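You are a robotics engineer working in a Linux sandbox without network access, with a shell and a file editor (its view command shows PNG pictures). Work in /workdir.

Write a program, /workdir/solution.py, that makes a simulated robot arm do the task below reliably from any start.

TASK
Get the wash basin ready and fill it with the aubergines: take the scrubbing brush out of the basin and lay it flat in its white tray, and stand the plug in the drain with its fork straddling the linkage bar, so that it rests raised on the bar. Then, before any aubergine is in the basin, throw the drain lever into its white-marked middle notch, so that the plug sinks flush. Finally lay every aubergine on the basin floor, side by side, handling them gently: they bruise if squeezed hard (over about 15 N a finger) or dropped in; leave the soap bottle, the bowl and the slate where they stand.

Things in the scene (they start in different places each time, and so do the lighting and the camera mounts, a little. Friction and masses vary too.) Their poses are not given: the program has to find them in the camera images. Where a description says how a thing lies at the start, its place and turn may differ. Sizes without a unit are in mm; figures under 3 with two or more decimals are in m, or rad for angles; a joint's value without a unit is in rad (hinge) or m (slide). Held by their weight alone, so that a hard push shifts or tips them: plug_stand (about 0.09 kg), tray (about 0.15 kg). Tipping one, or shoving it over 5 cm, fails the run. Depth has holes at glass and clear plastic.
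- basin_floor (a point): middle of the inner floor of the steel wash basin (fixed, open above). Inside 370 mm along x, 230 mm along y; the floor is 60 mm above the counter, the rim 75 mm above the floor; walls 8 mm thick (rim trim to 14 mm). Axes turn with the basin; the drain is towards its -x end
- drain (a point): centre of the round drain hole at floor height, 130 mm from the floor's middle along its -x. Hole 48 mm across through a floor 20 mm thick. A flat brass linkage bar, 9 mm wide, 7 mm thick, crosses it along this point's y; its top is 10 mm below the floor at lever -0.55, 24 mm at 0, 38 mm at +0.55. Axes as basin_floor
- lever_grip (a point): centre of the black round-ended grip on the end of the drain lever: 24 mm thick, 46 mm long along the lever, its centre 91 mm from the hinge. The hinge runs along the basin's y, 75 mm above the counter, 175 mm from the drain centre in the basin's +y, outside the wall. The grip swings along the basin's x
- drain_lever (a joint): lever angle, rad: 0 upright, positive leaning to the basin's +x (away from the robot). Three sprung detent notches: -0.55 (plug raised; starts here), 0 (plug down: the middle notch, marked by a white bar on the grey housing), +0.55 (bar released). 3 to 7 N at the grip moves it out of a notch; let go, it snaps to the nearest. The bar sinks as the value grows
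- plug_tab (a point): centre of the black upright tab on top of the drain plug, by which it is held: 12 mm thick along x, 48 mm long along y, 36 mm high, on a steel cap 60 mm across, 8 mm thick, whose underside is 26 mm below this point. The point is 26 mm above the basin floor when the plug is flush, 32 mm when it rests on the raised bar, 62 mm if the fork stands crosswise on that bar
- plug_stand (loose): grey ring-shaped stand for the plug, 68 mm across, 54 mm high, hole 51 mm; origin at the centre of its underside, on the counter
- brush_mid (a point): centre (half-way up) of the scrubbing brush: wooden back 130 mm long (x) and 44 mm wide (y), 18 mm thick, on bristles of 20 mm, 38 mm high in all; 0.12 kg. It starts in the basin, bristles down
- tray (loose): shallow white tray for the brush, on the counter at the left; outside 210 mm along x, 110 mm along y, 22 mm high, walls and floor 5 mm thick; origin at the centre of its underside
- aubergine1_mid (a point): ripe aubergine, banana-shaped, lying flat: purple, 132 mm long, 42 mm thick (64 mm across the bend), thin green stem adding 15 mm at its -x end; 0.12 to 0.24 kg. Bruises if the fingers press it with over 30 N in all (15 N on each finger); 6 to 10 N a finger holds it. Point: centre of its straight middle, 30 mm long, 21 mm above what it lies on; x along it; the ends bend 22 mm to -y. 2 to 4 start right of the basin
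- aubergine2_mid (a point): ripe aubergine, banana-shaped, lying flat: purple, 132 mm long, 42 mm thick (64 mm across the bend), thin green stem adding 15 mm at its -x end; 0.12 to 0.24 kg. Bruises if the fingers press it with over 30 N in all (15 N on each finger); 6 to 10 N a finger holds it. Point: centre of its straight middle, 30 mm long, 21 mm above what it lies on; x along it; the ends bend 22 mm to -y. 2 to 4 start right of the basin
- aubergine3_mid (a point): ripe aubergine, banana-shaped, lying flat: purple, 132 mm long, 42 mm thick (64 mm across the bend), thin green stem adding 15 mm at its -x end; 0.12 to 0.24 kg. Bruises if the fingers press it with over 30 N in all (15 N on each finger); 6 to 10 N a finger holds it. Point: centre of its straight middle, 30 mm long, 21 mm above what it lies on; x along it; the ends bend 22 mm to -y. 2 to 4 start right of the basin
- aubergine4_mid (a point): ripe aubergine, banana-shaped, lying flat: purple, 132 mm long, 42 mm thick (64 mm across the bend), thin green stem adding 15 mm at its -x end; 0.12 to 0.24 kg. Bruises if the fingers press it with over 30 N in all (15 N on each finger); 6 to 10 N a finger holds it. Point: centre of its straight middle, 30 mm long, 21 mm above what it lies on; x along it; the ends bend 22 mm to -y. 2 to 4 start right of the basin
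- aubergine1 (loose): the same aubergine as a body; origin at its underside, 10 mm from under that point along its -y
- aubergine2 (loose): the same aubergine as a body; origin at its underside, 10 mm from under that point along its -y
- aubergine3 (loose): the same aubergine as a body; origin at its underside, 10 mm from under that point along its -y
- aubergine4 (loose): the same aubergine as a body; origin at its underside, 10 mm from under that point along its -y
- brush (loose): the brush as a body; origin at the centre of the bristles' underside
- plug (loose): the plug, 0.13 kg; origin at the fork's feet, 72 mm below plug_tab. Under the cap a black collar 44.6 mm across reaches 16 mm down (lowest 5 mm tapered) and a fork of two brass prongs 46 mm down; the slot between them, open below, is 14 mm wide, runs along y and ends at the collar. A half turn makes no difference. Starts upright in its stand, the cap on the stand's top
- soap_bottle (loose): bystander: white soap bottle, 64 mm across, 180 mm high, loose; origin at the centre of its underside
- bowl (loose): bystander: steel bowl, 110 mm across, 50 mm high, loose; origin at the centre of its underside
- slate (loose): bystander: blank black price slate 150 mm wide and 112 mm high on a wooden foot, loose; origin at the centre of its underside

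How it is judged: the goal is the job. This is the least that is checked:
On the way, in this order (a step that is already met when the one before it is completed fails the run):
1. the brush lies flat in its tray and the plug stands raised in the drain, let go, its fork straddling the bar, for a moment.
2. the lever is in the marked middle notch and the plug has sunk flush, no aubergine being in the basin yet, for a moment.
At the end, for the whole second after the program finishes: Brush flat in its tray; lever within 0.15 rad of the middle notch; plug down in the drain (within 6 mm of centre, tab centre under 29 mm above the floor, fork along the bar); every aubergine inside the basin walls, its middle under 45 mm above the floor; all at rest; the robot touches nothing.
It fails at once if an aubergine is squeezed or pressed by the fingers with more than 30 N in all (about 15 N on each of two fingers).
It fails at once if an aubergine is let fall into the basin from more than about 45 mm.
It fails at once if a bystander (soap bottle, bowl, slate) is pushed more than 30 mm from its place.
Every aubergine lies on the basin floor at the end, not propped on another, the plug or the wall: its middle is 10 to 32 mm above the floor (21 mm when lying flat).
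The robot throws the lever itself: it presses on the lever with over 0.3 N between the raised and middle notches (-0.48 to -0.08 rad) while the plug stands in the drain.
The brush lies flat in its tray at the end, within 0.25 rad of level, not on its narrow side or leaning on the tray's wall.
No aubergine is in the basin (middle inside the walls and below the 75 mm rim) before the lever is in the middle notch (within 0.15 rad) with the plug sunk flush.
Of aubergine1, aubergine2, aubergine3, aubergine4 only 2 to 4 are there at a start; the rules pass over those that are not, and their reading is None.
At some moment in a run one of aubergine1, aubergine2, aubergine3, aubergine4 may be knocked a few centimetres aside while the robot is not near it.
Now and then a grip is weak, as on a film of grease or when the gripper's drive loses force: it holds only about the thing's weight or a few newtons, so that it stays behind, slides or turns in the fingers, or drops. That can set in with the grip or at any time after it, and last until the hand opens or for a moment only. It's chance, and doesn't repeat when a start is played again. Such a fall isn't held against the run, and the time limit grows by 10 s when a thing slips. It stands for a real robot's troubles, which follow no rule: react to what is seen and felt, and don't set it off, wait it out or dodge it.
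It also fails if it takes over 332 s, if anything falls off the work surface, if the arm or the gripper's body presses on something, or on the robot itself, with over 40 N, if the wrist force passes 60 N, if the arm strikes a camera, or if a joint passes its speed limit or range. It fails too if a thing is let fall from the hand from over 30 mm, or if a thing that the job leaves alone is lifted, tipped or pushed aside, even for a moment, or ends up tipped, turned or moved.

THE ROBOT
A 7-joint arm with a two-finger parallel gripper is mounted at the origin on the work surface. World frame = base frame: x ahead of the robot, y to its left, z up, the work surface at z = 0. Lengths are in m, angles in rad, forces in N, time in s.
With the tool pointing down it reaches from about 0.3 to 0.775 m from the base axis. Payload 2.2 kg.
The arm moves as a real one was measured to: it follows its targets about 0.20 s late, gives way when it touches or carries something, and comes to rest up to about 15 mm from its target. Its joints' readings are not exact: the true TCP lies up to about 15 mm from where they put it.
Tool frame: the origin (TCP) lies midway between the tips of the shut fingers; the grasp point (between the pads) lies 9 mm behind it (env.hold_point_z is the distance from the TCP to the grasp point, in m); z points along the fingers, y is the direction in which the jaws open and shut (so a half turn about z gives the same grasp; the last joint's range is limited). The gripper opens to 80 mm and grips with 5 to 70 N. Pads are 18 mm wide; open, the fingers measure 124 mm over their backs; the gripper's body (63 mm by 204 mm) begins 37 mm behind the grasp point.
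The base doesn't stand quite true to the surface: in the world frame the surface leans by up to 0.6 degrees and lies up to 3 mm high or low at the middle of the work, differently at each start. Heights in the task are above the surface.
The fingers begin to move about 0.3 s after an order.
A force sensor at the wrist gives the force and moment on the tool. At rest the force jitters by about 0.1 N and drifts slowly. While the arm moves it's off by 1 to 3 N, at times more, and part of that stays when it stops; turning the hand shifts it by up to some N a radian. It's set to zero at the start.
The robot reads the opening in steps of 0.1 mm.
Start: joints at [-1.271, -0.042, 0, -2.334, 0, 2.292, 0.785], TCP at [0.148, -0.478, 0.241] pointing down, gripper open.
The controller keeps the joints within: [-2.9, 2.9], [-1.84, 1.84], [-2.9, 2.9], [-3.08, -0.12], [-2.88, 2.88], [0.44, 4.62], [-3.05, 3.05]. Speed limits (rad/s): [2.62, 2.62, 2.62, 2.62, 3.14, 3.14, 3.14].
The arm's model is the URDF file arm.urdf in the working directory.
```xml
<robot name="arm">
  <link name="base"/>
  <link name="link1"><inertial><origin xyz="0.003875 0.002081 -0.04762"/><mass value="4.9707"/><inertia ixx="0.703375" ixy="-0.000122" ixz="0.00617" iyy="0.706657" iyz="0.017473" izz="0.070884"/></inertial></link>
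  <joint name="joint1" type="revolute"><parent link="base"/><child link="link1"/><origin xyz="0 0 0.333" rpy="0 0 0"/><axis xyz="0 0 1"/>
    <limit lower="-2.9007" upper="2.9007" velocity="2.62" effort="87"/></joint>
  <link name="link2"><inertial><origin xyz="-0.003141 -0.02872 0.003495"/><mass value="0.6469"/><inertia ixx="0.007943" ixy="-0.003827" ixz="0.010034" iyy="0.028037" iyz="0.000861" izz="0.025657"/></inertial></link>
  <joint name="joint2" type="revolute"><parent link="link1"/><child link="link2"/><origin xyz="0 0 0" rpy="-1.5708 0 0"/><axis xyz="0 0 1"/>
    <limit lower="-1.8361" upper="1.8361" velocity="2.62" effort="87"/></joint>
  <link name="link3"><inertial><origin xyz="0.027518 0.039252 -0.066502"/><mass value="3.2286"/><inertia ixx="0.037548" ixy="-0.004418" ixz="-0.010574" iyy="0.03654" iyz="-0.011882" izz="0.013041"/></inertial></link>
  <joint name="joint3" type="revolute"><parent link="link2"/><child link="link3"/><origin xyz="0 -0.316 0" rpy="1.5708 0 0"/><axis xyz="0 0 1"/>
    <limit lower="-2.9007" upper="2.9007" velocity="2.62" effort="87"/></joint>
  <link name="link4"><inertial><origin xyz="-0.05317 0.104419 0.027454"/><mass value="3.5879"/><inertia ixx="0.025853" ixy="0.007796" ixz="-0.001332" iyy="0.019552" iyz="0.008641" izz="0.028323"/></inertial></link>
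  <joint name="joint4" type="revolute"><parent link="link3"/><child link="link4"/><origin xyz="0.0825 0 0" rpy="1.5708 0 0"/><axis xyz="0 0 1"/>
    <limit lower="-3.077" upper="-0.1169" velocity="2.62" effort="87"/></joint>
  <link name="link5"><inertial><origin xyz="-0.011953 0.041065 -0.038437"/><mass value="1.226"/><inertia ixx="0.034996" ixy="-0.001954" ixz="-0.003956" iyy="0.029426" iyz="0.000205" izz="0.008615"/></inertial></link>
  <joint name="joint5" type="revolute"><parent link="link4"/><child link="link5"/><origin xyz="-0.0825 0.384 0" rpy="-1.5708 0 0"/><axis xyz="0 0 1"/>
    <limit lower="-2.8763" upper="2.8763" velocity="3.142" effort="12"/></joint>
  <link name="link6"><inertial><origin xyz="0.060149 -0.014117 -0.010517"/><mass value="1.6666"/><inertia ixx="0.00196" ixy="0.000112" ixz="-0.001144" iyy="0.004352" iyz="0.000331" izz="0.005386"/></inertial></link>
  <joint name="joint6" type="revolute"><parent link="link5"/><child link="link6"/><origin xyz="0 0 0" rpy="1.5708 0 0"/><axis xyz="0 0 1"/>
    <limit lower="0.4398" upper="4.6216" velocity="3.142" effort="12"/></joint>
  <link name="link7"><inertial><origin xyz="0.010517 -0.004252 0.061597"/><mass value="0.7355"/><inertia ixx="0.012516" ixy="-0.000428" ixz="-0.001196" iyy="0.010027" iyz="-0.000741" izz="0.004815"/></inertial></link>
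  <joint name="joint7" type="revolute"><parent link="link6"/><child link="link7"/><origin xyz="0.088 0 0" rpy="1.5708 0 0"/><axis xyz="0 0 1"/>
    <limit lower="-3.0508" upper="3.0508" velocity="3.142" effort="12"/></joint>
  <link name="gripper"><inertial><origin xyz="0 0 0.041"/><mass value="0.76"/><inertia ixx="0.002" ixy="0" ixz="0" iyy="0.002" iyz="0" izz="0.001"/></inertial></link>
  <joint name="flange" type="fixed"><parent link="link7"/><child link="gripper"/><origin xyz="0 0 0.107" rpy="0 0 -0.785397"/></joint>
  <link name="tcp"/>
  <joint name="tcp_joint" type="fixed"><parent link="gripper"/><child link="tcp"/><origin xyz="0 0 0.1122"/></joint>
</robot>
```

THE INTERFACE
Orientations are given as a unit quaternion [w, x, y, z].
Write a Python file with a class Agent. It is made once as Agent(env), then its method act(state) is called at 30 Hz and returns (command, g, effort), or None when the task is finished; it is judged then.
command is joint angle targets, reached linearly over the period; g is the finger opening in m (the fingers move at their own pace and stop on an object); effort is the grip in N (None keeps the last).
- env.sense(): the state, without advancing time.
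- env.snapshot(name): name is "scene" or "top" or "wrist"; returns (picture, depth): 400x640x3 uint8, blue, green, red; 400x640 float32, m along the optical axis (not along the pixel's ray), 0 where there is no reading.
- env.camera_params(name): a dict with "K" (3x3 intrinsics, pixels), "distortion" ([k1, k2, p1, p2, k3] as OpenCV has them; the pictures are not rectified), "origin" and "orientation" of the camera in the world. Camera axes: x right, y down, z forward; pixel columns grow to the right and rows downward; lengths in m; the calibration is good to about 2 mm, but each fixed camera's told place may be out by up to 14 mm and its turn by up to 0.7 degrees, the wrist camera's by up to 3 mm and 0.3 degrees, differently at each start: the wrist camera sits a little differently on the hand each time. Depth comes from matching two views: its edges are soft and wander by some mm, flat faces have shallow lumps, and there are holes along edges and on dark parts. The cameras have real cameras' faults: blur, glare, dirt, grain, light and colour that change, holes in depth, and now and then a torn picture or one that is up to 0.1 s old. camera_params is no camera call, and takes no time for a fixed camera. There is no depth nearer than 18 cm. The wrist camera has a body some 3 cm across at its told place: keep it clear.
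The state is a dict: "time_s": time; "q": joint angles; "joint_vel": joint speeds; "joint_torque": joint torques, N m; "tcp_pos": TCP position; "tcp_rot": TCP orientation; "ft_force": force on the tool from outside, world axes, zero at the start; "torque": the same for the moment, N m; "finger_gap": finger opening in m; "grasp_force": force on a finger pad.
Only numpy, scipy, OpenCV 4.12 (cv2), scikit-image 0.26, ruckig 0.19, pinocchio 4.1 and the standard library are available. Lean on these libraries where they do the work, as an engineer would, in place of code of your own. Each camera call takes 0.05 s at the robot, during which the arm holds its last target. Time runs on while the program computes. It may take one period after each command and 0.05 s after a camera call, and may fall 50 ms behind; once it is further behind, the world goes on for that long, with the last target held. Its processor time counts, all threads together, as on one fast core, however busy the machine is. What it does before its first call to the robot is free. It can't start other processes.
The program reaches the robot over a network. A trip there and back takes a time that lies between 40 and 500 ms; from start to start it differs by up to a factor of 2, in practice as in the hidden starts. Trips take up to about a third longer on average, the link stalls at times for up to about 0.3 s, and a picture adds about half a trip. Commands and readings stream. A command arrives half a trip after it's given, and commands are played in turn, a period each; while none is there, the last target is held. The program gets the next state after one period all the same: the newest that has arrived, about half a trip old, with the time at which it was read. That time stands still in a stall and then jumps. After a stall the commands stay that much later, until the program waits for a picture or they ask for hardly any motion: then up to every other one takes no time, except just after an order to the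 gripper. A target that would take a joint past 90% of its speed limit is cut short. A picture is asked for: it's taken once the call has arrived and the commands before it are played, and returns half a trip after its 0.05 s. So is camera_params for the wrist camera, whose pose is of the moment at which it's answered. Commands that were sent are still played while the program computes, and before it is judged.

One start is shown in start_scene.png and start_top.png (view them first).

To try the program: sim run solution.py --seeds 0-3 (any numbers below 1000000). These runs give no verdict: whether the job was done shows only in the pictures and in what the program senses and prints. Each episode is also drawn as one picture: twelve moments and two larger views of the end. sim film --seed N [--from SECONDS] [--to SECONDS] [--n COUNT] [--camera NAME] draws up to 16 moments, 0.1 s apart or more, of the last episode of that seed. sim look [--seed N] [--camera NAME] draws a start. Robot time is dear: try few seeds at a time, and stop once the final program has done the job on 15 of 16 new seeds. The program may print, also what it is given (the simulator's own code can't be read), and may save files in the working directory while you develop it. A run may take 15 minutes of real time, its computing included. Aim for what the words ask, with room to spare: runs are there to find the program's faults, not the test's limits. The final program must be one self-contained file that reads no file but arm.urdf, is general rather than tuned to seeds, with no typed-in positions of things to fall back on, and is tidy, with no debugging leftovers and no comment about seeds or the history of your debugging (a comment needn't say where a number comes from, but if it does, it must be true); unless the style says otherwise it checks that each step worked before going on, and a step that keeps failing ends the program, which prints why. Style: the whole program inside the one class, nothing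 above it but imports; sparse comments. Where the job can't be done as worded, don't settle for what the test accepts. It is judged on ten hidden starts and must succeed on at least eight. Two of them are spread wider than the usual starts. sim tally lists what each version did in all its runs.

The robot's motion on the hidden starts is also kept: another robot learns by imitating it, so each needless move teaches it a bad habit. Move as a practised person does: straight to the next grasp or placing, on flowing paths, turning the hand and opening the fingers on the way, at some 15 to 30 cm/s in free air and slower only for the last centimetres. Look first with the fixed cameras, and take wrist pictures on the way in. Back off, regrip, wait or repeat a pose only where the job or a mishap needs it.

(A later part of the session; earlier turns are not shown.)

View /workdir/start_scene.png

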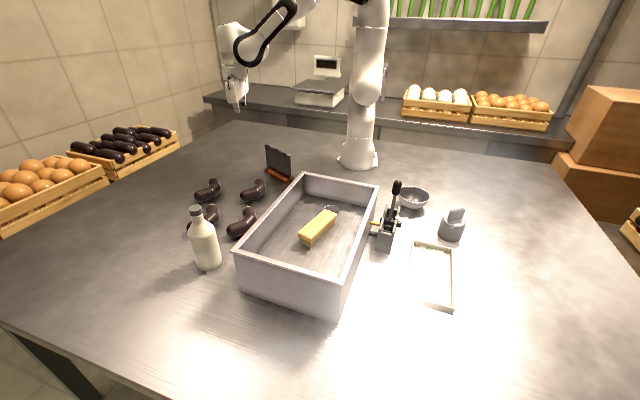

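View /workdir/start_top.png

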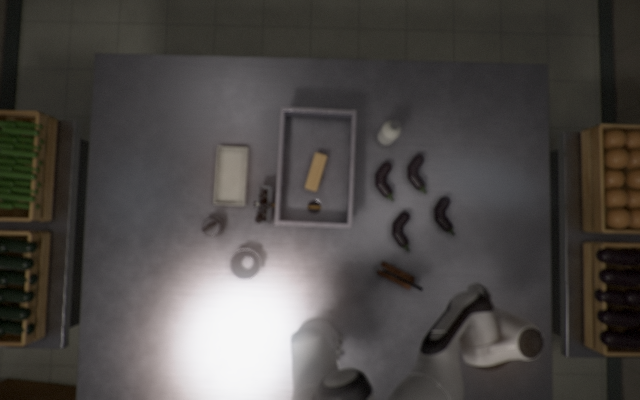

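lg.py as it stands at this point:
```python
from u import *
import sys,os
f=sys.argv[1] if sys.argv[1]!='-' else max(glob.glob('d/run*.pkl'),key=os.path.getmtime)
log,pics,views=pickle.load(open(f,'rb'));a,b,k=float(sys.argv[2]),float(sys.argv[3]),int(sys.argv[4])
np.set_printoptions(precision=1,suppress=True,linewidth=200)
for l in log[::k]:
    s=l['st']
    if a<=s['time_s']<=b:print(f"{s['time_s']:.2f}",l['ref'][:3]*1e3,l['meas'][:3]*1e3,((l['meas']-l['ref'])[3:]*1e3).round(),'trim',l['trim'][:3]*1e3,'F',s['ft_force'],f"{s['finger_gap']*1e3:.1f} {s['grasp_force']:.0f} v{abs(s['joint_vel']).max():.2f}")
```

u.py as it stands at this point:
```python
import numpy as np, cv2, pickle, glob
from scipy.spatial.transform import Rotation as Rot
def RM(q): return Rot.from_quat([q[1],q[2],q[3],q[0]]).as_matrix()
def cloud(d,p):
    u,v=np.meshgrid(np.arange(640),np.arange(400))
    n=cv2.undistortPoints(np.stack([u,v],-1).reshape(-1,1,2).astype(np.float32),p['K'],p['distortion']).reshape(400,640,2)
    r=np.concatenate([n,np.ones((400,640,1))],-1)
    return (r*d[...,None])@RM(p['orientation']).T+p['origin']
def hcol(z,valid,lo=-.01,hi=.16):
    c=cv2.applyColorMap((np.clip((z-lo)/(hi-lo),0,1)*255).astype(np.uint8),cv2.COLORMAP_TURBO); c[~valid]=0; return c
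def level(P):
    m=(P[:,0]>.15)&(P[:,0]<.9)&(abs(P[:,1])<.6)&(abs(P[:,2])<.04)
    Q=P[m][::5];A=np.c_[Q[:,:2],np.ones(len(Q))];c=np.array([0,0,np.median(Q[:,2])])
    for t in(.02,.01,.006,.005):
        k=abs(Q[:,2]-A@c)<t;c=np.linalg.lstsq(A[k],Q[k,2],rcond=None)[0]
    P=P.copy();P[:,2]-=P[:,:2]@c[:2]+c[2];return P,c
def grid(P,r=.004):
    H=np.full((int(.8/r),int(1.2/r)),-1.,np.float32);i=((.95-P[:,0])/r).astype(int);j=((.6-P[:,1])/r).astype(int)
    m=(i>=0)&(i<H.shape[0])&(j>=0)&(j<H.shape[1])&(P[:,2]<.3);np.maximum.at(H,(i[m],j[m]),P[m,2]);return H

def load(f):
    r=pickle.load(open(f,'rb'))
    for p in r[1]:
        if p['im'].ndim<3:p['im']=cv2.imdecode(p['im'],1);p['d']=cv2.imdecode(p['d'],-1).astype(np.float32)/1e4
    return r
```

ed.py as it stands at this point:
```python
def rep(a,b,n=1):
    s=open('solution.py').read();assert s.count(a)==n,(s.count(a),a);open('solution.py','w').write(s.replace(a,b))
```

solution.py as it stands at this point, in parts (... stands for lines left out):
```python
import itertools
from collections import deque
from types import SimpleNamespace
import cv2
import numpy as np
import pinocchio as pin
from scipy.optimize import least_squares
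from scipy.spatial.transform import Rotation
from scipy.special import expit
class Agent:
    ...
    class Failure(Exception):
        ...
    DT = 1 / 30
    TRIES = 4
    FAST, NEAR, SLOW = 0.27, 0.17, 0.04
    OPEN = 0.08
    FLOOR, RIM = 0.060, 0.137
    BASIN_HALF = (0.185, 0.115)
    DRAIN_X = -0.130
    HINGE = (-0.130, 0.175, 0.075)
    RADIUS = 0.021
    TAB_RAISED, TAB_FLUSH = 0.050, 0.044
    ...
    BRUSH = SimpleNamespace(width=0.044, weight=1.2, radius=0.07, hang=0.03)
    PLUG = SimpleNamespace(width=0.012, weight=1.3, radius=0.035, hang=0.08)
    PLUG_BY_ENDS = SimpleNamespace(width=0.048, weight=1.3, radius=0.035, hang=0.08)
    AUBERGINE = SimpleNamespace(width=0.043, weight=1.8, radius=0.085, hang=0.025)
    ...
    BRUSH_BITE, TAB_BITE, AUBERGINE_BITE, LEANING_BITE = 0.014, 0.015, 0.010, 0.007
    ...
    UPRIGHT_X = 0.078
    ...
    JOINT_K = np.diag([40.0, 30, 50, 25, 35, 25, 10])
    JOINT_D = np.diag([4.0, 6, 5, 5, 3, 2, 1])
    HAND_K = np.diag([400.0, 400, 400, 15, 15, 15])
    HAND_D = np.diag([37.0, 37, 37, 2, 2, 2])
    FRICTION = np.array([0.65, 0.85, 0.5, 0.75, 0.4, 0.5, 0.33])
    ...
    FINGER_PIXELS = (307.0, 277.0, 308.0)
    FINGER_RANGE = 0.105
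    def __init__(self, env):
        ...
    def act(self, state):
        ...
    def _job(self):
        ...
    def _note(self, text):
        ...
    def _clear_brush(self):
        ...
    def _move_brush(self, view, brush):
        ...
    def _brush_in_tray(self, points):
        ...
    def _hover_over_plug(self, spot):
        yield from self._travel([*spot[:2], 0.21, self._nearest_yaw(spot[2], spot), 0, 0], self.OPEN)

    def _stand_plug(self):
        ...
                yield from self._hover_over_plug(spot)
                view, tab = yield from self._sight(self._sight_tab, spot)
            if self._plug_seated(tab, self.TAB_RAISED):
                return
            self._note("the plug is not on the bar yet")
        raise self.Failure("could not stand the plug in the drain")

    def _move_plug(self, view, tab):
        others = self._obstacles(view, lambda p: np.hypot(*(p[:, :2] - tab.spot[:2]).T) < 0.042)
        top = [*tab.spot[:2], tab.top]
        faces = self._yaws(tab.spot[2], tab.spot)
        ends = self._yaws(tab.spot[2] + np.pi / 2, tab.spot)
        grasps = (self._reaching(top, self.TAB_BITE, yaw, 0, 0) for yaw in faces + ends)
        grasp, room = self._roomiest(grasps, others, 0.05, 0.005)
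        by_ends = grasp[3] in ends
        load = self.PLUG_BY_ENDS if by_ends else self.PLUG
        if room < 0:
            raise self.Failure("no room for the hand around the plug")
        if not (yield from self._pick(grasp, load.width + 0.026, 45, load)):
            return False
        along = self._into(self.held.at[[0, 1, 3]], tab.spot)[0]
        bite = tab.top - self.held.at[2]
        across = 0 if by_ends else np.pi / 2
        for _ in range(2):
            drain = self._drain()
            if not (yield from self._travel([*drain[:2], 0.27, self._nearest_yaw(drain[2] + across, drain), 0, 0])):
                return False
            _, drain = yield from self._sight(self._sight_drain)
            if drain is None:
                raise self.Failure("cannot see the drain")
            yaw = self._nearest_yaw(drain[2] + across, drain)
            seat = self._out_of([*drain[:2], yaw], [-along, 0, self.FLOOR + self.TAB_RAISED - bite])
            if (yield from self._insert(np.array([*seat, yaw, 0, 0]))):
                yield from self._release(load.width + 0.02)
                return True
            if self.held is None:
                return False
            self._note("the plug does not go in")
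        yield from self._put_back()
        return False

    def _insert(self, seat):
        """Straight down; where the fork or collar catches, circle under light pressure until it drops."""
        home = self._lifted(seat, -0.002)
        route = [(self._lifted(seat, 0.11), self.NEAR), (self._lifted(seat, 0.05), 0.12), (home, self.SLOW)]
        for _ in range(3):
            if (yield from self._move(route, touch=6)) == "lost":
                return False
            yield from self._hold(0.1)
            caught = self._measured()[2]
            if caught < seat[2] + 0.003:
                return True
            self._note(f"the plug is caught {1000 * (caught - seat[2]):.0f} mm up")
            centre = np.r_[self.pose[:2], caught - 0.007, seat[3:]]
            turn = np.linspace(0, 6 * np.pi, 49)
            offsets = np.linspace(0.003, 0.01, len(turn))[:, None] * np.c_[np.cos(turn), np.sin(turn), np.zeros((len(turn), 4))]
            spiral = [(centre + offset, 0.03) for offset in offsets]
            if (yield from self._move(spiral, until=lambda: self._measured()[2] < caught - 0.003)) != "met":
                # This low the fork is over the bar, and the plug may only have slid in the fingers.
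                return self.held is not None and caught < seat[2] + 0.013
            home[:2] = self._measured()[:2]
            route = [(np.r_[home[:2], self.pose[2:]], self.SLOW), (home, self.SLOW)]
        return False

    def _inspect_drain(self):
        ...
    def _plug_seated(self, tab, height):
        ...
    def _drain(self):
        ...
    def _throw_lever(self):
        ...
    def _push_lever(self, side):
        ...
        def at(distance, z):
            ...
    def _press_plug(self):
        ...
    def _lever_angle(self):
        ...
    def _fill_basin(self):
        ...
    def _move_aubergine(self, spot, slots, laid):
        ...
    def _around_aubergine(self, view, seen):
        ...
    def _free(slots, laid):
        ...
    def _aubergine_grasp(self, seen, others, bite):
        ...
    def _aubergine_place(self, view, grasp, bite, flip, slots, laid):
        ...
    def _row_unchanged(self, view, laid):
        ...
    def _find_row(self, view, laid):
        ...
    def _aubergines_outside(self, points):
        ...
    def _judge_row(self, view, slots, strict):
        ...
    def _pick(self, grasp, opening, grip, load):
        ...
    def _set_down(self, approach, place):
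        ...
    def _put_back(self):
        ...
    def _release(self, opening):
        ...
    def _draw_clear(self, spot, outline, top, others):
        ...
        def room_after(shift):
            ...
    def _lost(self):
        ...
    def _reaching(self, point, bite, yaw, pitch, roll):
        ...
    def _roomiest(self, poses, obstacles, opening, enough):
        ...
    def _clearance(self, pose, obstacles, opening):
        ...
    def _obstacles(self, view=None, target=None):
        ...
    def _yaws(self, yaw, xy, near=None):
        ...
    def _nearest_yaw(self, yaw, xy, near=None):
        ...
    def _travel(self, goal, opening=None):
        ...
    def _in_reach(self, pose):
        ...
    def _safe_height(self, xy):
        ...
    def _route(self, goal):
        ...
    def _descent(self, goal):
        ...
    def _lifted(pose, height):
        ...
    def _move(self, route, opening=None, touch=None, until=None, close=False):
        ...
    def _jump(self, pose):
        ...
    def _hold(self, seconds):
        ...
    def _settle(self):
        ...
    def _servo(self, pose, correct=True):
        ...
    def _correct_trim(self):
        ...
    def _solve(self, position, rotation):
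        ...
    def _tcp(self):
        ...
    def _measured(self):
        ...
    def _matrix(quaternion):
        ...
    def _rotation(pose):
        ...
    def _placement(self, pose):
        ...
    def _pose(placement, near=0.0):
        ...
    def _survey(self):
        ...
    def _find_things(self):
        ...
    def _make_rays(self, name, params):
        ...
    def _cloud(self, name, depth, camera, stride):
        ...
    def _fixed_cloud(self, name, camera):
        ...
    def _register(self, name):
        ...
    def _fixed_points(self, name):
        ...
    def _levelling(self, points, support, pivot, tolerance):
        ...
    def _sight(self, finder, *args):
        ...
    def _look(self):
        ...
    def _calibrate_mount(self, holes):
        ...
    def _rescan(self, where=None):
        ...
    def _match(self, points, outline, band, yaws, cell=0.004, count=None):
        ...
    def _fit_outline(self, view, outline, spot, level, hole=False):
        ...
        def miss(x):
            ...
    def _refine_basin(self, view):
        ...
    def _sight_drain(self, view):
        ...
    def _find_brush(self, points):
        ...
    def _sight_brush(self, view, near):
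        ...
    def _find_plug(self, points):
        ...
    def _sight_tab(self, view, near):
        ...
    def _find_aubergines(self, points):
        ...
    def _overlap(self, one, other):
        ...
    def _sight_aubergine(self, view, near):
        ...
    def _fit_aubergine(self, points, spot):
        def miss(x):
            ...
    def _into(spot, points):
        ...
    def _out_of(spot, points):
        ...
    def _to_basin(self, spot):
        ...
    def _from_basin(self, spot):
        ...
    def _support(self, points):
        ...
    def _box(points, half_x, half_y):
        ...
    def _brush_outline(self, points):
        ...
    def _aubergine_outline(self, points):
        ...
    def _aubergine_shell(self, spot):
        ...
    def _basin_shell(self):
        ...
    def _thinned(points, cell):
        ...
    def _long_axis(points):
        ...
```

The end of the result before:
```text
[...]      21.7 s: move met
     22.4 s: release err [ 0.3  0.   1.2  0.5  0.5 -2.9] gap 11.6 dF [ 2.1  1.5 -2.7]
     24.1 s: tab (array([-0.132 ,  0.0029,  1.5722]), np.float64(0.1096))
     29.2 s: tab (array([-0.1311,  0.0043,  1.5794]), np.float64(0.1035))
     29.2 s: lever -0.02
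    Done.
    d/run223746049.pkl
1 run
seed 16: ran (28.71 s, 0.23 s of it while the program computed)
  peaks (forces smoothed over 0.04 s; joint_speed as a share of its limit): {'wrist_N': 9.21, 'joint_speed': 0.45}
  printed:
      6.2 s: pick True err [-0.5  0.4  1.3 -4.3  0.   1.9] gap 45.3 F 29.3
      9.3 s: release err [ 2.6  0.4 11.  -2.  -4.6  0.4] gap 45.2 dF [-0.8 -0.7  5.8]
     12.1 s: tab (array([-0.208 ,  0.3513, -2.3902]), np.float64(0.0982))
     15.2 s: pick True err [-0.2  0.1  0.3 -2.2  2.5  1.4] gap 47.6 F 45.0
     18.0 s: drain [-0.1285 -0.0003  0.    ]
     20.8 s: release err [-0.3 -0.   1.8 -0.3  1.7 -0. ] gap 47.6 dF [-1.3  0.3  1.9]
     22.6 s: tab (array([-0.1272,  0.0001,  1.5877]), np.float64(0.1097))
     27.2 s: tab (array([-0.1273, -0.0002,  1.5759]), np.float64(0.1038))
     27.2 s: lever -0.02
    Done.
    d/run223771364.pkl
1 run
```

```bash
cd /workdir; python3 lg.py d/run223719209.pkl 21.2 26.3 6; python3 - <<'E'
from u import *
log=pickle.load(open('d/run223719209.pkl','rb'))[0]
print([(round(l['st']['time_s'],1),round(l['ref'][3],2)) for l in log[270:620:20]])
E
```

```text
21.32 [437.2  66.  105.1] [438.7  66.  123.7] [-0. -4. -3.] trim [1.  1.6 3. ] F [-3.5 -0.8  9.4] 11.8 45 v0.05
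21.52 [437.5  66.  106.5] [439.2  65.9 123.3] [-1. -8. -5.] trim [1.  1.6 3. ] F [-5.1 -1.8 15.5] 11.8 45 v0.04
21.72 [438.7  66.  110.9] [439.   65.8 123.4] [-2. -9. -6.] trim [1.  1.6 3. ] F [-4.3 -1.6 14.6] 11.8 45 v0.00
21.93 [439.1  67.1 115.3] [439.   65.8 123.5] [-2. -9. -6.] trim [1.  1.6 3. ] F [-4.2 -1.3 10.8] 11.8 45 v0.00
22.12 [436.4  68.1 116.6] [438.7  65.6 123.7] [-2. -9. -5.] trim [1.  1.6 3. ] F [-2.9 -0.7  6.3] 11.8 45 v0.01
22.32 [434.3  65.2 116.7] [438.4  65.9 123.8] [-2. -9. -4.] trim [1.  1.6 3. ] F [-1.8 -1.9  5.1] 11.8 45 v0.01
22.52 [437.2  62.4 116.7] [437.5  65.8 123.9] [ -3. -10.  -4.] trim [1.  1.6 3. ] F [ 0.2 -1.1  3.6] 11.8 45 v0.05
22.73 [440.9  64.5 116.7] [437.2  65.  124. ] [ -4. -10.  -8.] trim [1.  1.6 3. ] F [0.3 1.3 3.7] 11.8 45 v0.00
22.92 [440.5  69.  116.7] [438.5  64.7 124. ] [ -3. -10.  -8.] trim [1.  1.6 3. ] F [-2.6  0.7  5.5] 11.8 45 v0.04
23.12 [436.1  70.8 116.7] [439.   65.5 124. ] [-2. -9. -3.] trim [1.  1.6 3. ] F [-3.4 -1.5  6. ] 11.8 45 v0.02
23.32 [432.2  68.  116.7] [438.7  66.  123.9] [-3. -9. -2.] trim [1.  1.6 3. ] F [-1.8 -3.9  5.3] 11.8 45 v0.02
23.52 [432.2  63.  116.7] [436.9  67.1 124. ] [ -4. -10.  -5.] trim [1.  1.6 3. ] F [-0.2 -1.9  4. ] 11.8 45 v0.05
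23.73 [436.2  59.9 116.7] [435.7  66.6 124.2] [ -5. -11. -11.] trim [1.  1.6 3. ] F [0.8 0.6 2.9] 11.8 45 v0.03
23.92 [441.2  60.9 116.7] [435.8  65.3 124.2] [ -5. -11. -11.] trim [1.  1.6 3. ] F [-0.2  1.6  2.9] 11.8 45 v0.04
24.12 [443.9  65.4 116.7] [438.   63.1 124.1] [ -3. -10. -10.] trim [1.  1.6 3. ] F [-2.8  2.6  4.4] 11.8 45 v0.07
24.32 [442.6  70.5 116.7] [439.   64.2 124. ] [-1. -9. -2.] trim [1.  1.6 3. ] F [-3.8 -0.4  5.5] 11.8 45 v0.05
24.51 [438.1  73.3 116.7] [439.6  65.5 123.9] [ 1. -9.  1.] trim [1.  1.6 3. ] F [-4.5 -2.4  6.1] 11.8 45 v0.02
24.73 [432.9  72.3 116.7] [439.2  66.2 123.9] [-3. -9.  2.] trim [1.  1.6 3. ] F [-2.5 -4.2  5.6] 11.8 45 v0.03
24.92 [429.5  68.1 116.7] [437.5  67.5 124. ] [ -6. -10.  -0.] trim [1.  1.6 3. ] F [-1.4 -2.8  4.9] 11.8 45 v0.05
25.11 [429.6  62.7 116.7] [435.1  68.8 124.1] [ -5. -12.  -7.] trim [1.  1.6 3. ] F [ 0.7 -0.6  3.3] 11.8 45 v0.07
25.32 [433.   58.5 116.7] [433.7  68.3 124.1] [ -6. -13. -12.] trim [1.  1.6 3. ] F [0.8 0.8 2.8] 11.8 45 v0.02
25.52 [438.4  57.3 116.7] [433.5  65.7 124. ] [ -5. -12. -12.] trim [1.  1.6 3. ] F [-0.1  1.4  2.5] 11.8 45 v0.05
25.71 [443.4  59.5 116.7] [435.7  62.3 124.2] [ -4. -12. -13.] trim [1.  1.6 3. ] F [-0.8  1.3  3.4] 11.8 45 v0.05
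25.92 [446.3  63.6 116.7] [437.7  61.7 124.1] [ -2. -10.  -6.] trim [1.  1.6 3. ] F [-3.3  1.9  4.9] 11.8 45 v0.07
26.12 [447.1  65.8 116.7] [438.8  62.4 123.9] [ -0. -10.   2.] trim [1.  1.6 3. ] F [-4.8  0.2  6.1] 11.8 45 v0.05
[(9.8, np.float64(-0.03)), (10.5, np.float64(-0.03)), (11.2, np.float64(-0.71)), (11.8, np.float64(-1.24)), (12.8, np.float64(-0.78)), (13.4, np.float64(0.16)), (14.1, np.float64(1.09)), (14.8, np.float64(1.84)), (15.5, np.float64(1.85)), (16.1, np.float64(1.85)), (16.8, np.float64(1.85)), (17.4, np.float64(1.83)), (18.1, np.float64(1.72)), (18.8, np.float64(1.64)), (19.7, np.float64(1.64)), (20.3, np.float64(1.64)), (21.0, np.float64(1.64)), (21.6, np.float64(1.64))]
```

```bash
cd /workdir; cat > e8.py <<'E'
from ed import rep
rep("np.linspace(0.003, 0.01, len(turn))","np.linspace(0.006, 0.015, len(turn))")
rep("caught - 0.007, seat","caught - 0.006, seat")
rep("(centre + offset, 0.03)","(centre + offset, 0.04)")
rep('''        yield from self._travel([*spot[:2], 0.21, self._nearest_yaw(spot[2], spot), 0, 0], self.OPEN)
''','''        grasp, _ = self._plug_grasp(spot, 0.098)
        yield from self._travel([*spot[:2], 0.21, grasp[3], 0, 0], self.OPEN)

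    def _plug_grasp(self, spot, top, view=None):
        """By the tab's faces, or by its ends where the hand has no room for that."""
        others = self._obstacles(view, lambda p: np.hypot(*(p[:, :2] - spot[:2]).T) < 0.042)
        yaws = self._yaws(spot[2], spot) + self._yaws(spot[2] + np.pi / 2, spot)
        grasps = (self._reaching([*spot[:2], top], self.TAB_BITE, yaw, 0, 0) for yaw in yaws)
        return self._roomiest(grasps, others, 0.05, 0.008 if view is None else 0.003)
''')
s=open('solution.py').read()
i=s.index('    def _move_plug');j=s.index('        load = self.PLUG_BY_ENDS')
s=s[:i]+'''    def _move_plug(self, view, tab):
        grasp, room = self._plug_grasp(tab.spot, tab.top, view)
        by_ends = abs(np.cos(grasp[3] - tab.spot[2])) < 0.5
'''+s[j:]
open('solution.py','w').write(s)
E
python3 e8.py; sed -n 1,480p solution.py
```

```text
import itertools
from collections import deque
from types import SimpleNamespace

import cv2
import numpy as np
import pinocchio as pin
from scipy.optimize import least_squares
from scipy.spatial.transform import Rotation
from scipy.special import expit


class Agent:
    """Brush into its tray, plug into the drain, lever to the middle, aubergines into the basin.

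    A hand pose is (x, y, z, yaw, pitch, roll), a thing's spot is (x, y, yaw). Both are in a
    frame that each wrist picture levels on the counter. What the fixed cameras see is kept
    relative to the basin, which the wrist camera locates more exactly.
    """

    class Failure(Exception):
        pass

    DT = 1 / 30
    TRIES = 4
    FAST, NEAR, SLOW = 0.27, 0.17, 0.04
    OPEN = 0.08

    FLOOR, RIM = 0.060, 0.137
    BASIN_HALF = (0.185, 0.115)
    DRAIN_X = -0.130
    HINGE = (-0.130, 0.175, 0.075)
    RADIUS = 0.021
    TAB_RAISED, TAB_FLUSH = 0.050, 0.044

    # Width between the jaws, weight, and how far the load reaches around and below the fingertips.
    BRUSH = SimpleNamespace(width=0.044, weight=1.2, radius=0.07, hang=0.03)
    PLUG = SimpleNamespace(width=0.012, weight=1.3, radius=0.035, hang=0.08)
    PLUG_BY_ENDS = SimpleNamespace(width=0.048, weight=1.3, radius=0.035, hang=0.08)
    AUBERGINE = SimpleNamespace(width=0.043, weight=1.8, radius=0.085, hang=0.025)

    # How far the fingertips reach below the top of the brush and tab, and the aubergine's middle.
    BRUSH_BITE, TAB_BITE, AUBERGINE_BITE, LEANING_BITE = 0.014, 0.015, 0.010, 0.007
    # Beyond this x the hand's body no longer fits upright inside the basin.
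    UPRIGHT_X = 0.078

    # The arm's impedance and joint friction, fitted to recorded motion.
    JOINT_K = np.diag([40.0, 30, 50, 25, 35, 25, 10])
    JOINT_D = np.diag([4.0, 6, 5, 5, 3, 2, 1])
    HAND_K = np.diag([400.0, 400, 400, 15, 15, 15])
    HAND_D = np.diag([37.0, 37, 37, 2, 2, 2])
    FRICTION = np.array([0.65, 0.85, 0.5, 0.75, 0.4, 0.5, 0.33])

    # Open fingers in the wrist picture, averaged over mountings: middle column, spread, top row.
    FINGER_PIXELS = (307.0, 277.0, 308.0)
    FINGER_RANGE = 0.105

    def __init__(self, env):
        self.env = env
        self.model = pin.buildModelFromUrdf("arm.urdf")
        self.data = self.model.createData()
        self.tcp_id = self.model.getFrameId("tcp")
        self.hand_id = self.model.getFrameId("gripper")
        self.rays, self.fixed = {}, {}
        self.level = pin.SE3.Identity()
        self.trim = np.zeros(6)
        self.speed = np.zeros(7)
        self.recent = deque(maxlen=16)
        self.opening, self.grip = self.OPEN, 20.0
        self.held = self.lost_at = None
        self.job = self._job()

    def act(self, state):
        self.state = state
        try:
            command = next(self.job)
        except StopIteration:
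            print("Done.")
            return None
        except self.Failure as failure:
            print(f"Stopped: {failure}")
            return None
        return command, self.opening, self.grip

    def _job(self):
        self.q = np.array(self.state["q"], float)
        self.pose = self._pose(self._tcp())
        self._survey()
        yield from self._clear_brush()
        yield from self._stand_plug()
        yield from self._throw_lever()
        yield from self._fill_basin()

    def _note(self, text):
        print(f"{self.state['time_s']:5.1f} s: {text}")

    # ---- brush

    def _clear_brush(self):
        spot = self._from_basin(self.brush)
        for attempt in range(self.TRIES + 2):
            yield from self._travel([*spot[:2], 0.25, self._nearest_yaw(spot[2], spot), 0, 0], self.OPEN)
            view, brush = yield from self._sight(self._sight_brush, spot)
            if brush is not None:
                if attempt == 0:
                    self.basin[:2] += brush.spot[:2] - spot[:2]
                if self._support(brush.spot):
                    self._refine_basin(view)
                if (yield from self._move_brush(view, brush)):
                    return
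            self._note("the brush is not in its tray yet")
            spot = self._find_brush((yield from self._rescan()).points)
        raise self.Failure("could not lay the brush in its tray")

    def _move_brush(self, view, brush):
        """Ends above the plug, from where the scene camera has the tray in clear view."""
        others = self._obstacles(view, lambda p: self._brush_outline(self._into(brush.spot, p)) < 0.008)
        yaw = self._nearest_yaw(brush.spot[2], brush.spot)
        # The hand's body barely fits between the walls: lean it, or let the jaws draw the brush over.
        options = sorted(itertools.product((0, -0.004, 0.004, -0.008, 0.008), (0, -0.25, 0.25), np.arange(-0.32, 0.33, 0.04)),
                         key=lambda option: abs(np.array(option)) @ [15, 2, 1])
        grasps = (self._reaching(self._out_of(brush.spot, [0, aside, brush.top]), self.BRUSH_BITE, yaw, pitch, roll)
                  for aside, pitch, roll in options)
        grasp, room = self._roomiest(grasps, others, 0.072, 0.006)
        if room < 0.002:
            yield from self._draw_clear(brush.spot, self._brush_outline, [0, 0, brush.top], others)
            return False
        if not (yield from self._pick(grasp, 0.072, 30, self.BRUSH)):
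            return False
        tray = self._from_basin(self.tray)
        yaw = self._nearest_yaw(tray[2], tray)
        places = (self._reaching(self._out_of(tray, [0, aside, 0.043]), self.BRUSH_BITE, yaw, grasp[4], roll)
                  for roll in (0, -0.1, 0.1, -0.2, 0.2, -0.3, 0.3) for aside in (0, 0.008, -0.008, 0.016, -0.016))
        place, _ = self._roomiest(places, self._obstacles(), 0.06, 0.008)
        if not (yield from self._set_down(self._route(self._lifted(place, 0.09)), place)):
            return False
        yield from self._release(0.06)
        yield from self._hover_over_plug(self._from_basin(self.plug))
        yield from self._settle()
        return any(self._brush_in_tray(self._fixed_points(name)) for name in ("scene", "scene", "top"))

    def _brush_in_tray(self, points):
        local = self._into(self._from_basin(self.tray), points)
        inside = local[self._box(local, 0.1, 0.05) < 0]
        back = inside[inside[:, 2] > 0.034]
        if len(back) < 60:
            return False
        slope = np.linalg.lstsq(np.c_[back[:, :2], np.ones(len(back))], back[:, 2], rcond=None)[0]
        return np.ptp(back[:, 0]) > 0.09 and np.median(back[:, 2]) < 0.0485 and np.hypot(*slope[:2]) < 0.2

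    # ---- plug

    def _hover_over_plug(self, spot):
        grasp, _ = self._plug_grasp(spot, 0.098)
        yield from self._travel([*spot[:2], 0.21, grasp[3], 0, 0], self.OPEN)

    def _plug_grasp(self, spot, top, view=None):
        """By the tab's faces, or by its ends where the hand has no room for that."""
        others = self._obstacles(view, lambda p: np.hypot(*(p[:, :2] - spot[:2]).T) < 0.042)
        yaws = self._yaws(spot[2], spot) + self._yaws(spot[2] + np.pi / 2, spot)
        grasps = (self._reaching([*spot[:2], top], self.TAB_BITE, yaw, 0, 0) for yaw in yaws)
        return self._roomiest(grasps, others, 0.05, 0.008 if view is None else 0.003)

    def _stand_plug(self):
        view, tab = yield from self._sight(self._sight_tab, self._from_basin(self.plug))
        for _ in range(self.TRIES + 1):
            let_go = tab is not None and (yield from self._move_plug(view, tab))
            if let_go or self.lost_at is not None and self._support(self.lost_at[:3]):
                self.lost_at = None
                view, tab = yield from self._inspect_drain()
            else:
                spot = self._find_plug((yield from self._rescan()).points)
                yield from self._hover_over_plug(spot)
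                view, tab = yield from self._sight(self._sight_tab, spot)
            if self._plug_seated(tab, self.TAB_RAISED):
                return
            self._note("the plug is not on the bar yet")
        raise self.Failure("could not stand the plug in the drain")

    def _move_plug(self, view, tab):
        grasp, room = self._plug_grasp(tab.spot, tab.top, view)
        by_ends = abs(np.cos(grasp[3] - tab.spot[2])) < 0.5
        load = self.PLUG_BY_ENDS if by_ends else self.PLUG
        if room < 0:
            raise self.Failure("no room for the hand around the plug")
        if not (yield from self._pick(grasp, load.width + 0.026, 45, load)):
            return False
        along = self._into(self.held.at[[0, 1, 3]], tab.spot)[0]
        bite = tab.top - self.held.at[2]
        across = 0 if by_ends else np.pi / 2
        for _ in range(2):
            drain = self._drain()
            if not (yield from self._travel([*drain[:2], 0.27, self._nearest_yaw(drain[2] + across, drain), 0, 0])):
                return False
            _, drain = yield from self._sight(self._sight_drain)
            if drain is None:
                raise self.Failure("cannot see the drain")
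            yaw = self._nearest_yaw(drain[2] + across, drain)
            seat = self._out_of([*drain[:2], yaw], [-along, 0, self.FLOOR + self.TAB_RAISED - bite])
            if (yield from self._insert(np.array([*seat, yaw, 0, 0]))):
                yield from self._release(load.width + 0.02)
                return True
            if self.held is None:
                return False
            self._note("the plug does not go in")
        yield from self._put_back()
        return False

    def _insert(self, seat):
        """Straight down; where the fork or collar catches, circle under light pressure until it drops."""
        home = self._lifted(seat, -0.002)
        route = [(self._lifted(seat, 0.11), self.NEAR), (self._lifted(seat, 0.05), 0.12), (home, self.SLOW)]
        for _ in range(3):
            if (yield from self._move(route, touch=6)) == "lost":
                return False
            yield from self._hold(0.1)
            caught = self._measured()[2]
            if caught < seat[2] + 0.003:
                return True
            self._note(f"the plug is caught {1000 * (caught - seat[2]):.0f} mm up")
            centre = np.r_[self.pose[:2], caught - 0.006, seat[3:]]
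            turn = np.linspace(0, 6 * np.pi, 49)
            offsets = np.linspace(0.006, 0.015, len(turn))[:, None] * np.c_[np.cos(turn), np.sin(turn), np.zeros((len(turn), 4))]
            spiral = [(centre + offset, 0.04) for offset in offsets]
            if (yield from self._move(spiral, until=lambda: self._measured()[2] < caught - 0.003)) != "met":
                # This low the fork is over the bar, and the plug may only have slid in the fingers.
                return self.held is not None and caught < seat[2] + 0.013
            home[:2] = self._measured()[:2]
            route = [(np.r_[home[:2], self.pose[2:]], self.SLOW), (home, self.SLOW)]
        return False

    def _inspect_drain(self):
        yield from self._travel([*self._drain()[:2], 0.22, self.pose[3], 0, 0], self.OPEN)
        return (yield from self._sight(self._sight_tab, self._drain()))

    def _plug_seated(self, tab, height):
        drain = self._drain()
        return (tab is not None and abs(tab.top - self.FLOOR - height) < 0.003
                and np.hypot(*(tab.spot - drain)[:2]) < 0.007 and abs(np.cos(tab.spot[2] - drain[2])) < 0.35)

    def _drain(self):
        return self._from_basin([self.DRAIN_X, 0, 0])

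    # ---- lever

    def _throw_lever(self):
        angle = -0.55
        for _ in range(self.TRIES):
            if abs(angle) > 0.27:
                yield from self._push_lever(np.sign(angle))
            else:
                yield from self._press_plug()
            _, tab = yield from self._inspect_drain()
            angle = self._lever_angle()
            if abs(angle) < 0.2 and self._plug_seated(tab, self.TAB_FLUSH):
                return
            self._note(f"the plug is not flush yet; the lever is at {angle:.2f} rad")
        raise self.Failure("could not sink the plug with the lever in its middle notch")

    def _push_lever(self, side):
        """Push the grip upright with the flank of the shut fingers; the detent does the rest."""
        def at(distance, z):
            spot = self._from_basin([self.HINGE[0] + side * distance, self.HINGE[1], 0])
            return np.array([*spot[:2], z, self._nearest_yaw(spot[2], spot), 0, 0])

        arc = [(at(0.1, 0.15), self.NEAR), (at(0.074, 0.15), 0.055), (at(0.048, 0.165), 0.055), (at(0.024, 0.165), 0.07)]
        yield from self._move(self._route(at(0.1, 0.215)) + arc, opening=0)
        yield from self._hold(0.1)

    def _press_plug(self):
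        drain = self._drain()
        top = np.array([*drain[:2], self.FLOOR + self.TAB_FLUSH - 0.01, self._nearest_yaw(drain[2] + np.pi / 2, drain), 0, 0])
        yield from self._move([(self._lifted(top, 0.07), 0.1)] + self._descent(top), opening=0, touch=12)

    def _lever_angle(self):
        for name in ("scene", "scene", "top"):
            arm = self._into(self.basin, self._fixed_points(name)) - self.HINGE
            grip = arm[(abs(arm[:, 1]) < 0.02) & (arm[:, 2] > 0.055) & (abs(np.hypot(arm[:, 0], arm[:, 2]) - 0.095) < 0.03)]
            if len(grip) > 8:
                return np.median(np.arctan2(grip[:, 0] - 0.008 * (name == "scene"), grip[:, 2]))
        raise self.Failure("cannot see the lever")

    # ---- aubergines

    def _fill_basin(self):
        waiting, laid = self.aubergines, []
        total = len(waiting)
        # Four fit in a row only if the hand leans over the far wall for the first.
        slots = [0.131, 0.064, -0.003, -0.070] if total > 3 else 0.070 - 0.070 * np.arange(total)
        for _ in range(2 * total + self.TRIES + 2):
            smooth = bool(waiting) and (yield from self._move_aubergine(self._from_basin(waiting.pop(0)), slots, laid))
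            if smooth and waiting:
                continue
            scan = yield from self._rescan()
            waiting = self._aubergines_outside(scan.points)
            if not scan.over_basin:
                if len(waiting) + len(laid) == total and waiting:
                    continue
                scan = yield from self._rescan(self.basin)
                waiting = self._aubergines_outside(scan.points) or waiting
            astray, laid = self._judge_row(scan.view, slots, strict=bool(waiting))
            waiting = astray + waiting
            if not waiting and len(laid) >= total:
                return
            self._note(f"{len(laid)} of {total} aubergines are laid, {len(waiting)} found elsewhere")
        raise self.Failure("could not lay every aubergine on the basin floor")

    def _move_aubergine(self, spot, slots, laid):
        """True if all went as planned; otherwise the caller has to look at what happened."""
        height = max(self._support(spot) + 0.17, self._safe_height(spot[:2]))
        yield from self._travel([*spot[:2], height, self._nearest_yaw(spot[2], spot, spot[2]), 0, 0], self.OPEN)
        view, seen = yield from self._sight(self._sight_aubergine, spot)
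        if seen is None:
            return False
        laid[:] = [other for other in laid if np.hypot(*(other - self._to_basin(seen.spot))[:2]) > 0.025]
        bite = self.LEANING_BITE if self._free(slots, laid)[0] > self.UPRIGHT_X else self.AUBERGINE_BITE
        others = self._around_aubergine(view, seen)
        grasp, opening, room = self._aubergine_grasp(seen, others, bite)
        if room < 0.001:
            yield from self._draw_clear(seen.spot, self._aubergine_outline, [0, -0.018, seen.height + self.RADIUS], others)
            return False
        if not (yield from self._pick(grasp, opening, 10, self.AUBERGINE)):
            return False
        flip = 1 if np.cos(grasp[3] - seen.spot[2]) > 0 else -1
        x = self._free(slots, laid)[0]
        above = self._from_basin([min(x, 0.11), 0, flip * np.pi / 2])
        roll = -0.2 * flip if x > self.UPRIGHT_X else grasp[5]
        if not (yield from self._travel([*above[:2], 0.235, above[2], grasp[4], roll])):
            return False
        view = yield from self._look()
        self._refine_basin(view)
        if not self._row_unchanged(view, laid):
            view, laid[:] = yield from self._find_row(view, laid)
        if self.held is None:
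            return False
        place, spot = self._aubergine_place(view, grasp, bite, flip, self._free(slots, laid), laid)
        if place is None:
            self._note("no room in the basin until the row is put in order")
            yield from self._put_back()
            laid.clear()
            return False
        if not (yield from self._set_down([(self._lifted(place, 0.1), self.NEAR)], place)):
            return False
        shifted = abs(self.state["finger_gap"] - self.held.gap) > 0.002 or self._measured()[2] > place[2] + 0.008
        rolls = abs(place[5] - grasp[5]) > 0.15
        yield from self._release(self.state["finger_gap"] + (0.013 if rolls else 0.008))
        laid.append(spot)
        return not shifted

    def _around_aubergine(self, view, seen):
        return self._obstacles(view, lambda p: self._aubergine_outline(self._into(seen.spot, p)) < 0.007)

    @staticmethod
    def _free(slots, laid):
        return [x for x in slots if all(abs(spot[0] - x) > 0.03 for spot in laid)] or slots[-1:]

    def _aubergine_grasp(self, seen, others, bite):
        middle = [*seen.spot[:2], seen.height]
        leans = sorted(itertools.product((0, -0.12, 0.12, -0.24, 0.24, -0.36, 0.36), (0, -0.1, 0.1, -0.2, 0.2, -0.3, 0.3)),
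                       key=lambda lean: abs(lean[0]) + 1.5 * abs(lean[1]))
        for opening in (0.066, 0.054):
            grasps = (self._reaching(middle, bite, yaw, *lean)
                      for yaw in self._yaws(seen.spot[2], seen.spot) for lean in leans)
            grasp, room = self._roomiest(grasps, others, opening, 0.009 if opening > 0.06 else 0.004)
            if room > 0.004:
                break
        return grasp, opening, room

    def _aubergine_place(self, view, grasp, bite, flip, slots, laid):
        """Crosswise, with the ends bending towards the far wall, so that the row nests."""
        others = np.vstack([self._obstacles(view)] + [self._aubergine_shell(self._from_basin(s)) for s in laid])
        others = others[self._box(self._into(self.basin, others), *self.BASIN_HALF) < 0.02]
        best = None
        shifts = [(x + dx, 0.008) for x in slots for dx in (0, -0.003, 0.003, -0.006)]
        shifts += [(x, y) for x in np.arange(0.13, -0.076, -0.01) for y in (0.008, 0.035, -0.02)]
        for x, y in shifts:
            for roll in ([-0.33 * flip] if x > self.UPRIGHT_X else [grasp[5], 0.0]):
                # Let go leaning, it rolls flat over its own radius.
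                drift = flip * (grasp[5] - roll) * self.RADIUS
                spot = self._from_basin([x - drift, y, np.pi / 2])
                pose = self._reaching([*spot[:2], self.FLOOR + self.RADIUS], bite,
                                      self.basin[2] + flip * np.pi / 2, grasp[4], roll)
                room = min(self._clearance(pose, others, 0.046), self._aubergine_outline(self._into(spot, others)).min())
                if best is None or room > best[0]:
                    best = room, pose, np.array([x, y, np.pi / 2])
                if room > 0.001:
                    return best[1:]
        return best[1:] if best[0] > -0.005 else (None, None)

    def _row_unchanged(self, view, laid):
        local = self._into(self.basin, view.points)
        local = local[(self._box(local, *self.BASIN_HALF) < -0.008) & (np.hypot(local[:, 0] - self.DRAIN_X, local[:, 1]) > 0.035)]
        outside = np.min([np.ones(len(local))] + [self._aubergine_outline(self._into(spot, local)) for spot in laid], axis=0)
        height = local[:, 2] - self.FLOOR
        return np.sum((height > 0.03) & (outside > 0.007) | (height < 0.004) & (outside < -0.012)) < 80

    def _find_row(self, view, laid):
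        """The aubergine in the hand hides part of the floor, so add a view from one side."""
        self._note("the aubergines in the basin have moved")
        x = self._to_basin(self.pose[:3])[0]
        aside = self._from_basin([x - 0.1 if x > 0.02 else x + 0.1, 0, 0])
        yield from self._travel([*aside[:2], *self.pose[2:]])
        points = np.vstack([view.points, (yield from self._look()).points])
        found = [self._to_basin(seen.spot) for seen in self._find_aubergines(points[self._support(points) > 0])]
        return SimpleNamespace(points=points), found if len(found) >= len(laid) else laid

    def _aubergines_outside(self, points):
        """Nearest to the basin first."""
        found = self._find_aubergines(points[self._box(self._into(self.basin, points), *self.BASIN_HALF) > 0.011])
        return sorted((self._to_basin(seen.spot) for seen in found), key=lambda spot: -spot[1])

    def _judge_row(self, view, slots, strict):
        """The aubergines in the basin that have to be laid again, and those that may stay."""
        astray, laid = [], []
        for seen in self._find_aubergines(view.points[self._support(view.points) > 0]):
            spot = self._to_basin(seen.spot)
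            flat = seen.height < self.FLOOR + self.RADIUS + 0.005 and seen.slope < 0.1
            in_slot = np.sin(spot[2]) > 0.96 and min(abs(spot[0] - x) for x in slots) < 0.012
            tidy = in_slot if strict else abs(np.sin(spot[2])) > 0.8
            if flat and (tidy or self._aubergine_grasp(seen, self._around_aubergine(view, seen), self.AUBERGINE_BITE)[2] < 0.004):
                laid.append(spot)
            else:
                astray.append(spot)
        return astray, laid

    # ---- handling

    def _pick(self, grasp, opening, grip, load):
        self.opening, self.grip = opening, grip
        above = self._lifted(grasp, min(0.085, self.pose[2] - grasp[2]))
        if (yield from self._move([(above, self.NEAR)] + self._descent(grasp), touch=8, close=True)) != "done":
            self._note("the hand met something on its way down")
            self.opening = opening
            return False
        gaps = deque(maxlen=4)
        for step in range(60):
            yield self._servo(self.pose, correct=step < 6)
            gaps.append(self.state["finger_gap"])
            stopped = np.ptp(gaps) < 0.0005 and gaps[-1] < opening - 0.004
            if stopped and (step > 30 or step > 5 and self.state["grasp_force"] > 2):
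                break
        if abs(gaps[-1] - load.width) > 0.007:
            self._note(f"the fingers closed to {1000 * gaps[-1]:.0f} mm instead of {1000 * load.width:.0f}")
            yield from self._release(opening)
            return False
        self.held = SimpleNamespace(**vars(load), gap=gaps[-1], at=self._measured(), level=self.level)
        return True

    def _set_down(self, approach, place):
        outcome = yield from self._move(approach + self._descent(self._lifted(place, -0.003)), touch=6)
        if outcome in ("touched", "blocked") and self._measured()[2] > place[2] + 0.022:
            self._note("something is in the way")
            yield from self._put_back()
        return self.held is not None

    def _put_back(self):
        place = self._pose(self.level.inverse() * self.held.level * self._placement(self.held.at), self.held.at[3])
        far = np.linalg.norm((self.pose - place)[:3]) > 0.03
        approach = self._route(self._lifted(place, 0.1)) if far else []
        if (yield from self._move(approach + self._descent(self._lifted(place, -0.002)), touch=6)) != "lost":
            yield from self._release(self.held.gap + 0.012)

    def _release(self, opening):
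        self.opening, self.held = opening, None
        for _ in range(45):
            yield self._servo(self.pose, correct=False)
            if self.state["finger_gap"] > opening - 0.005:
                break

    def _draw_clear(self, spot, outline, top, others):
        """Where the jaws have no room, press lightly on a thing's back and slide it into the open."""
        self._note("no room for the jaws; sliding it clear")
        point = self._out_of(spot, top)

        def room_after(shift):
            if any(outline(self._into(spot, others - share * shift)).min() < -0.002 for share in (0.5, 1)):
                return -1.0
            grasp = np.r_[spot[:2] + shift[:2], point[2] - 0.025, spot[2], 0, 0]
            return min(max(self._clearance(grasp + [0, 0, 0, 0, 0, roll], others, 0.06) for roll in (0, -0.2, 0.2)), 0.012)
```

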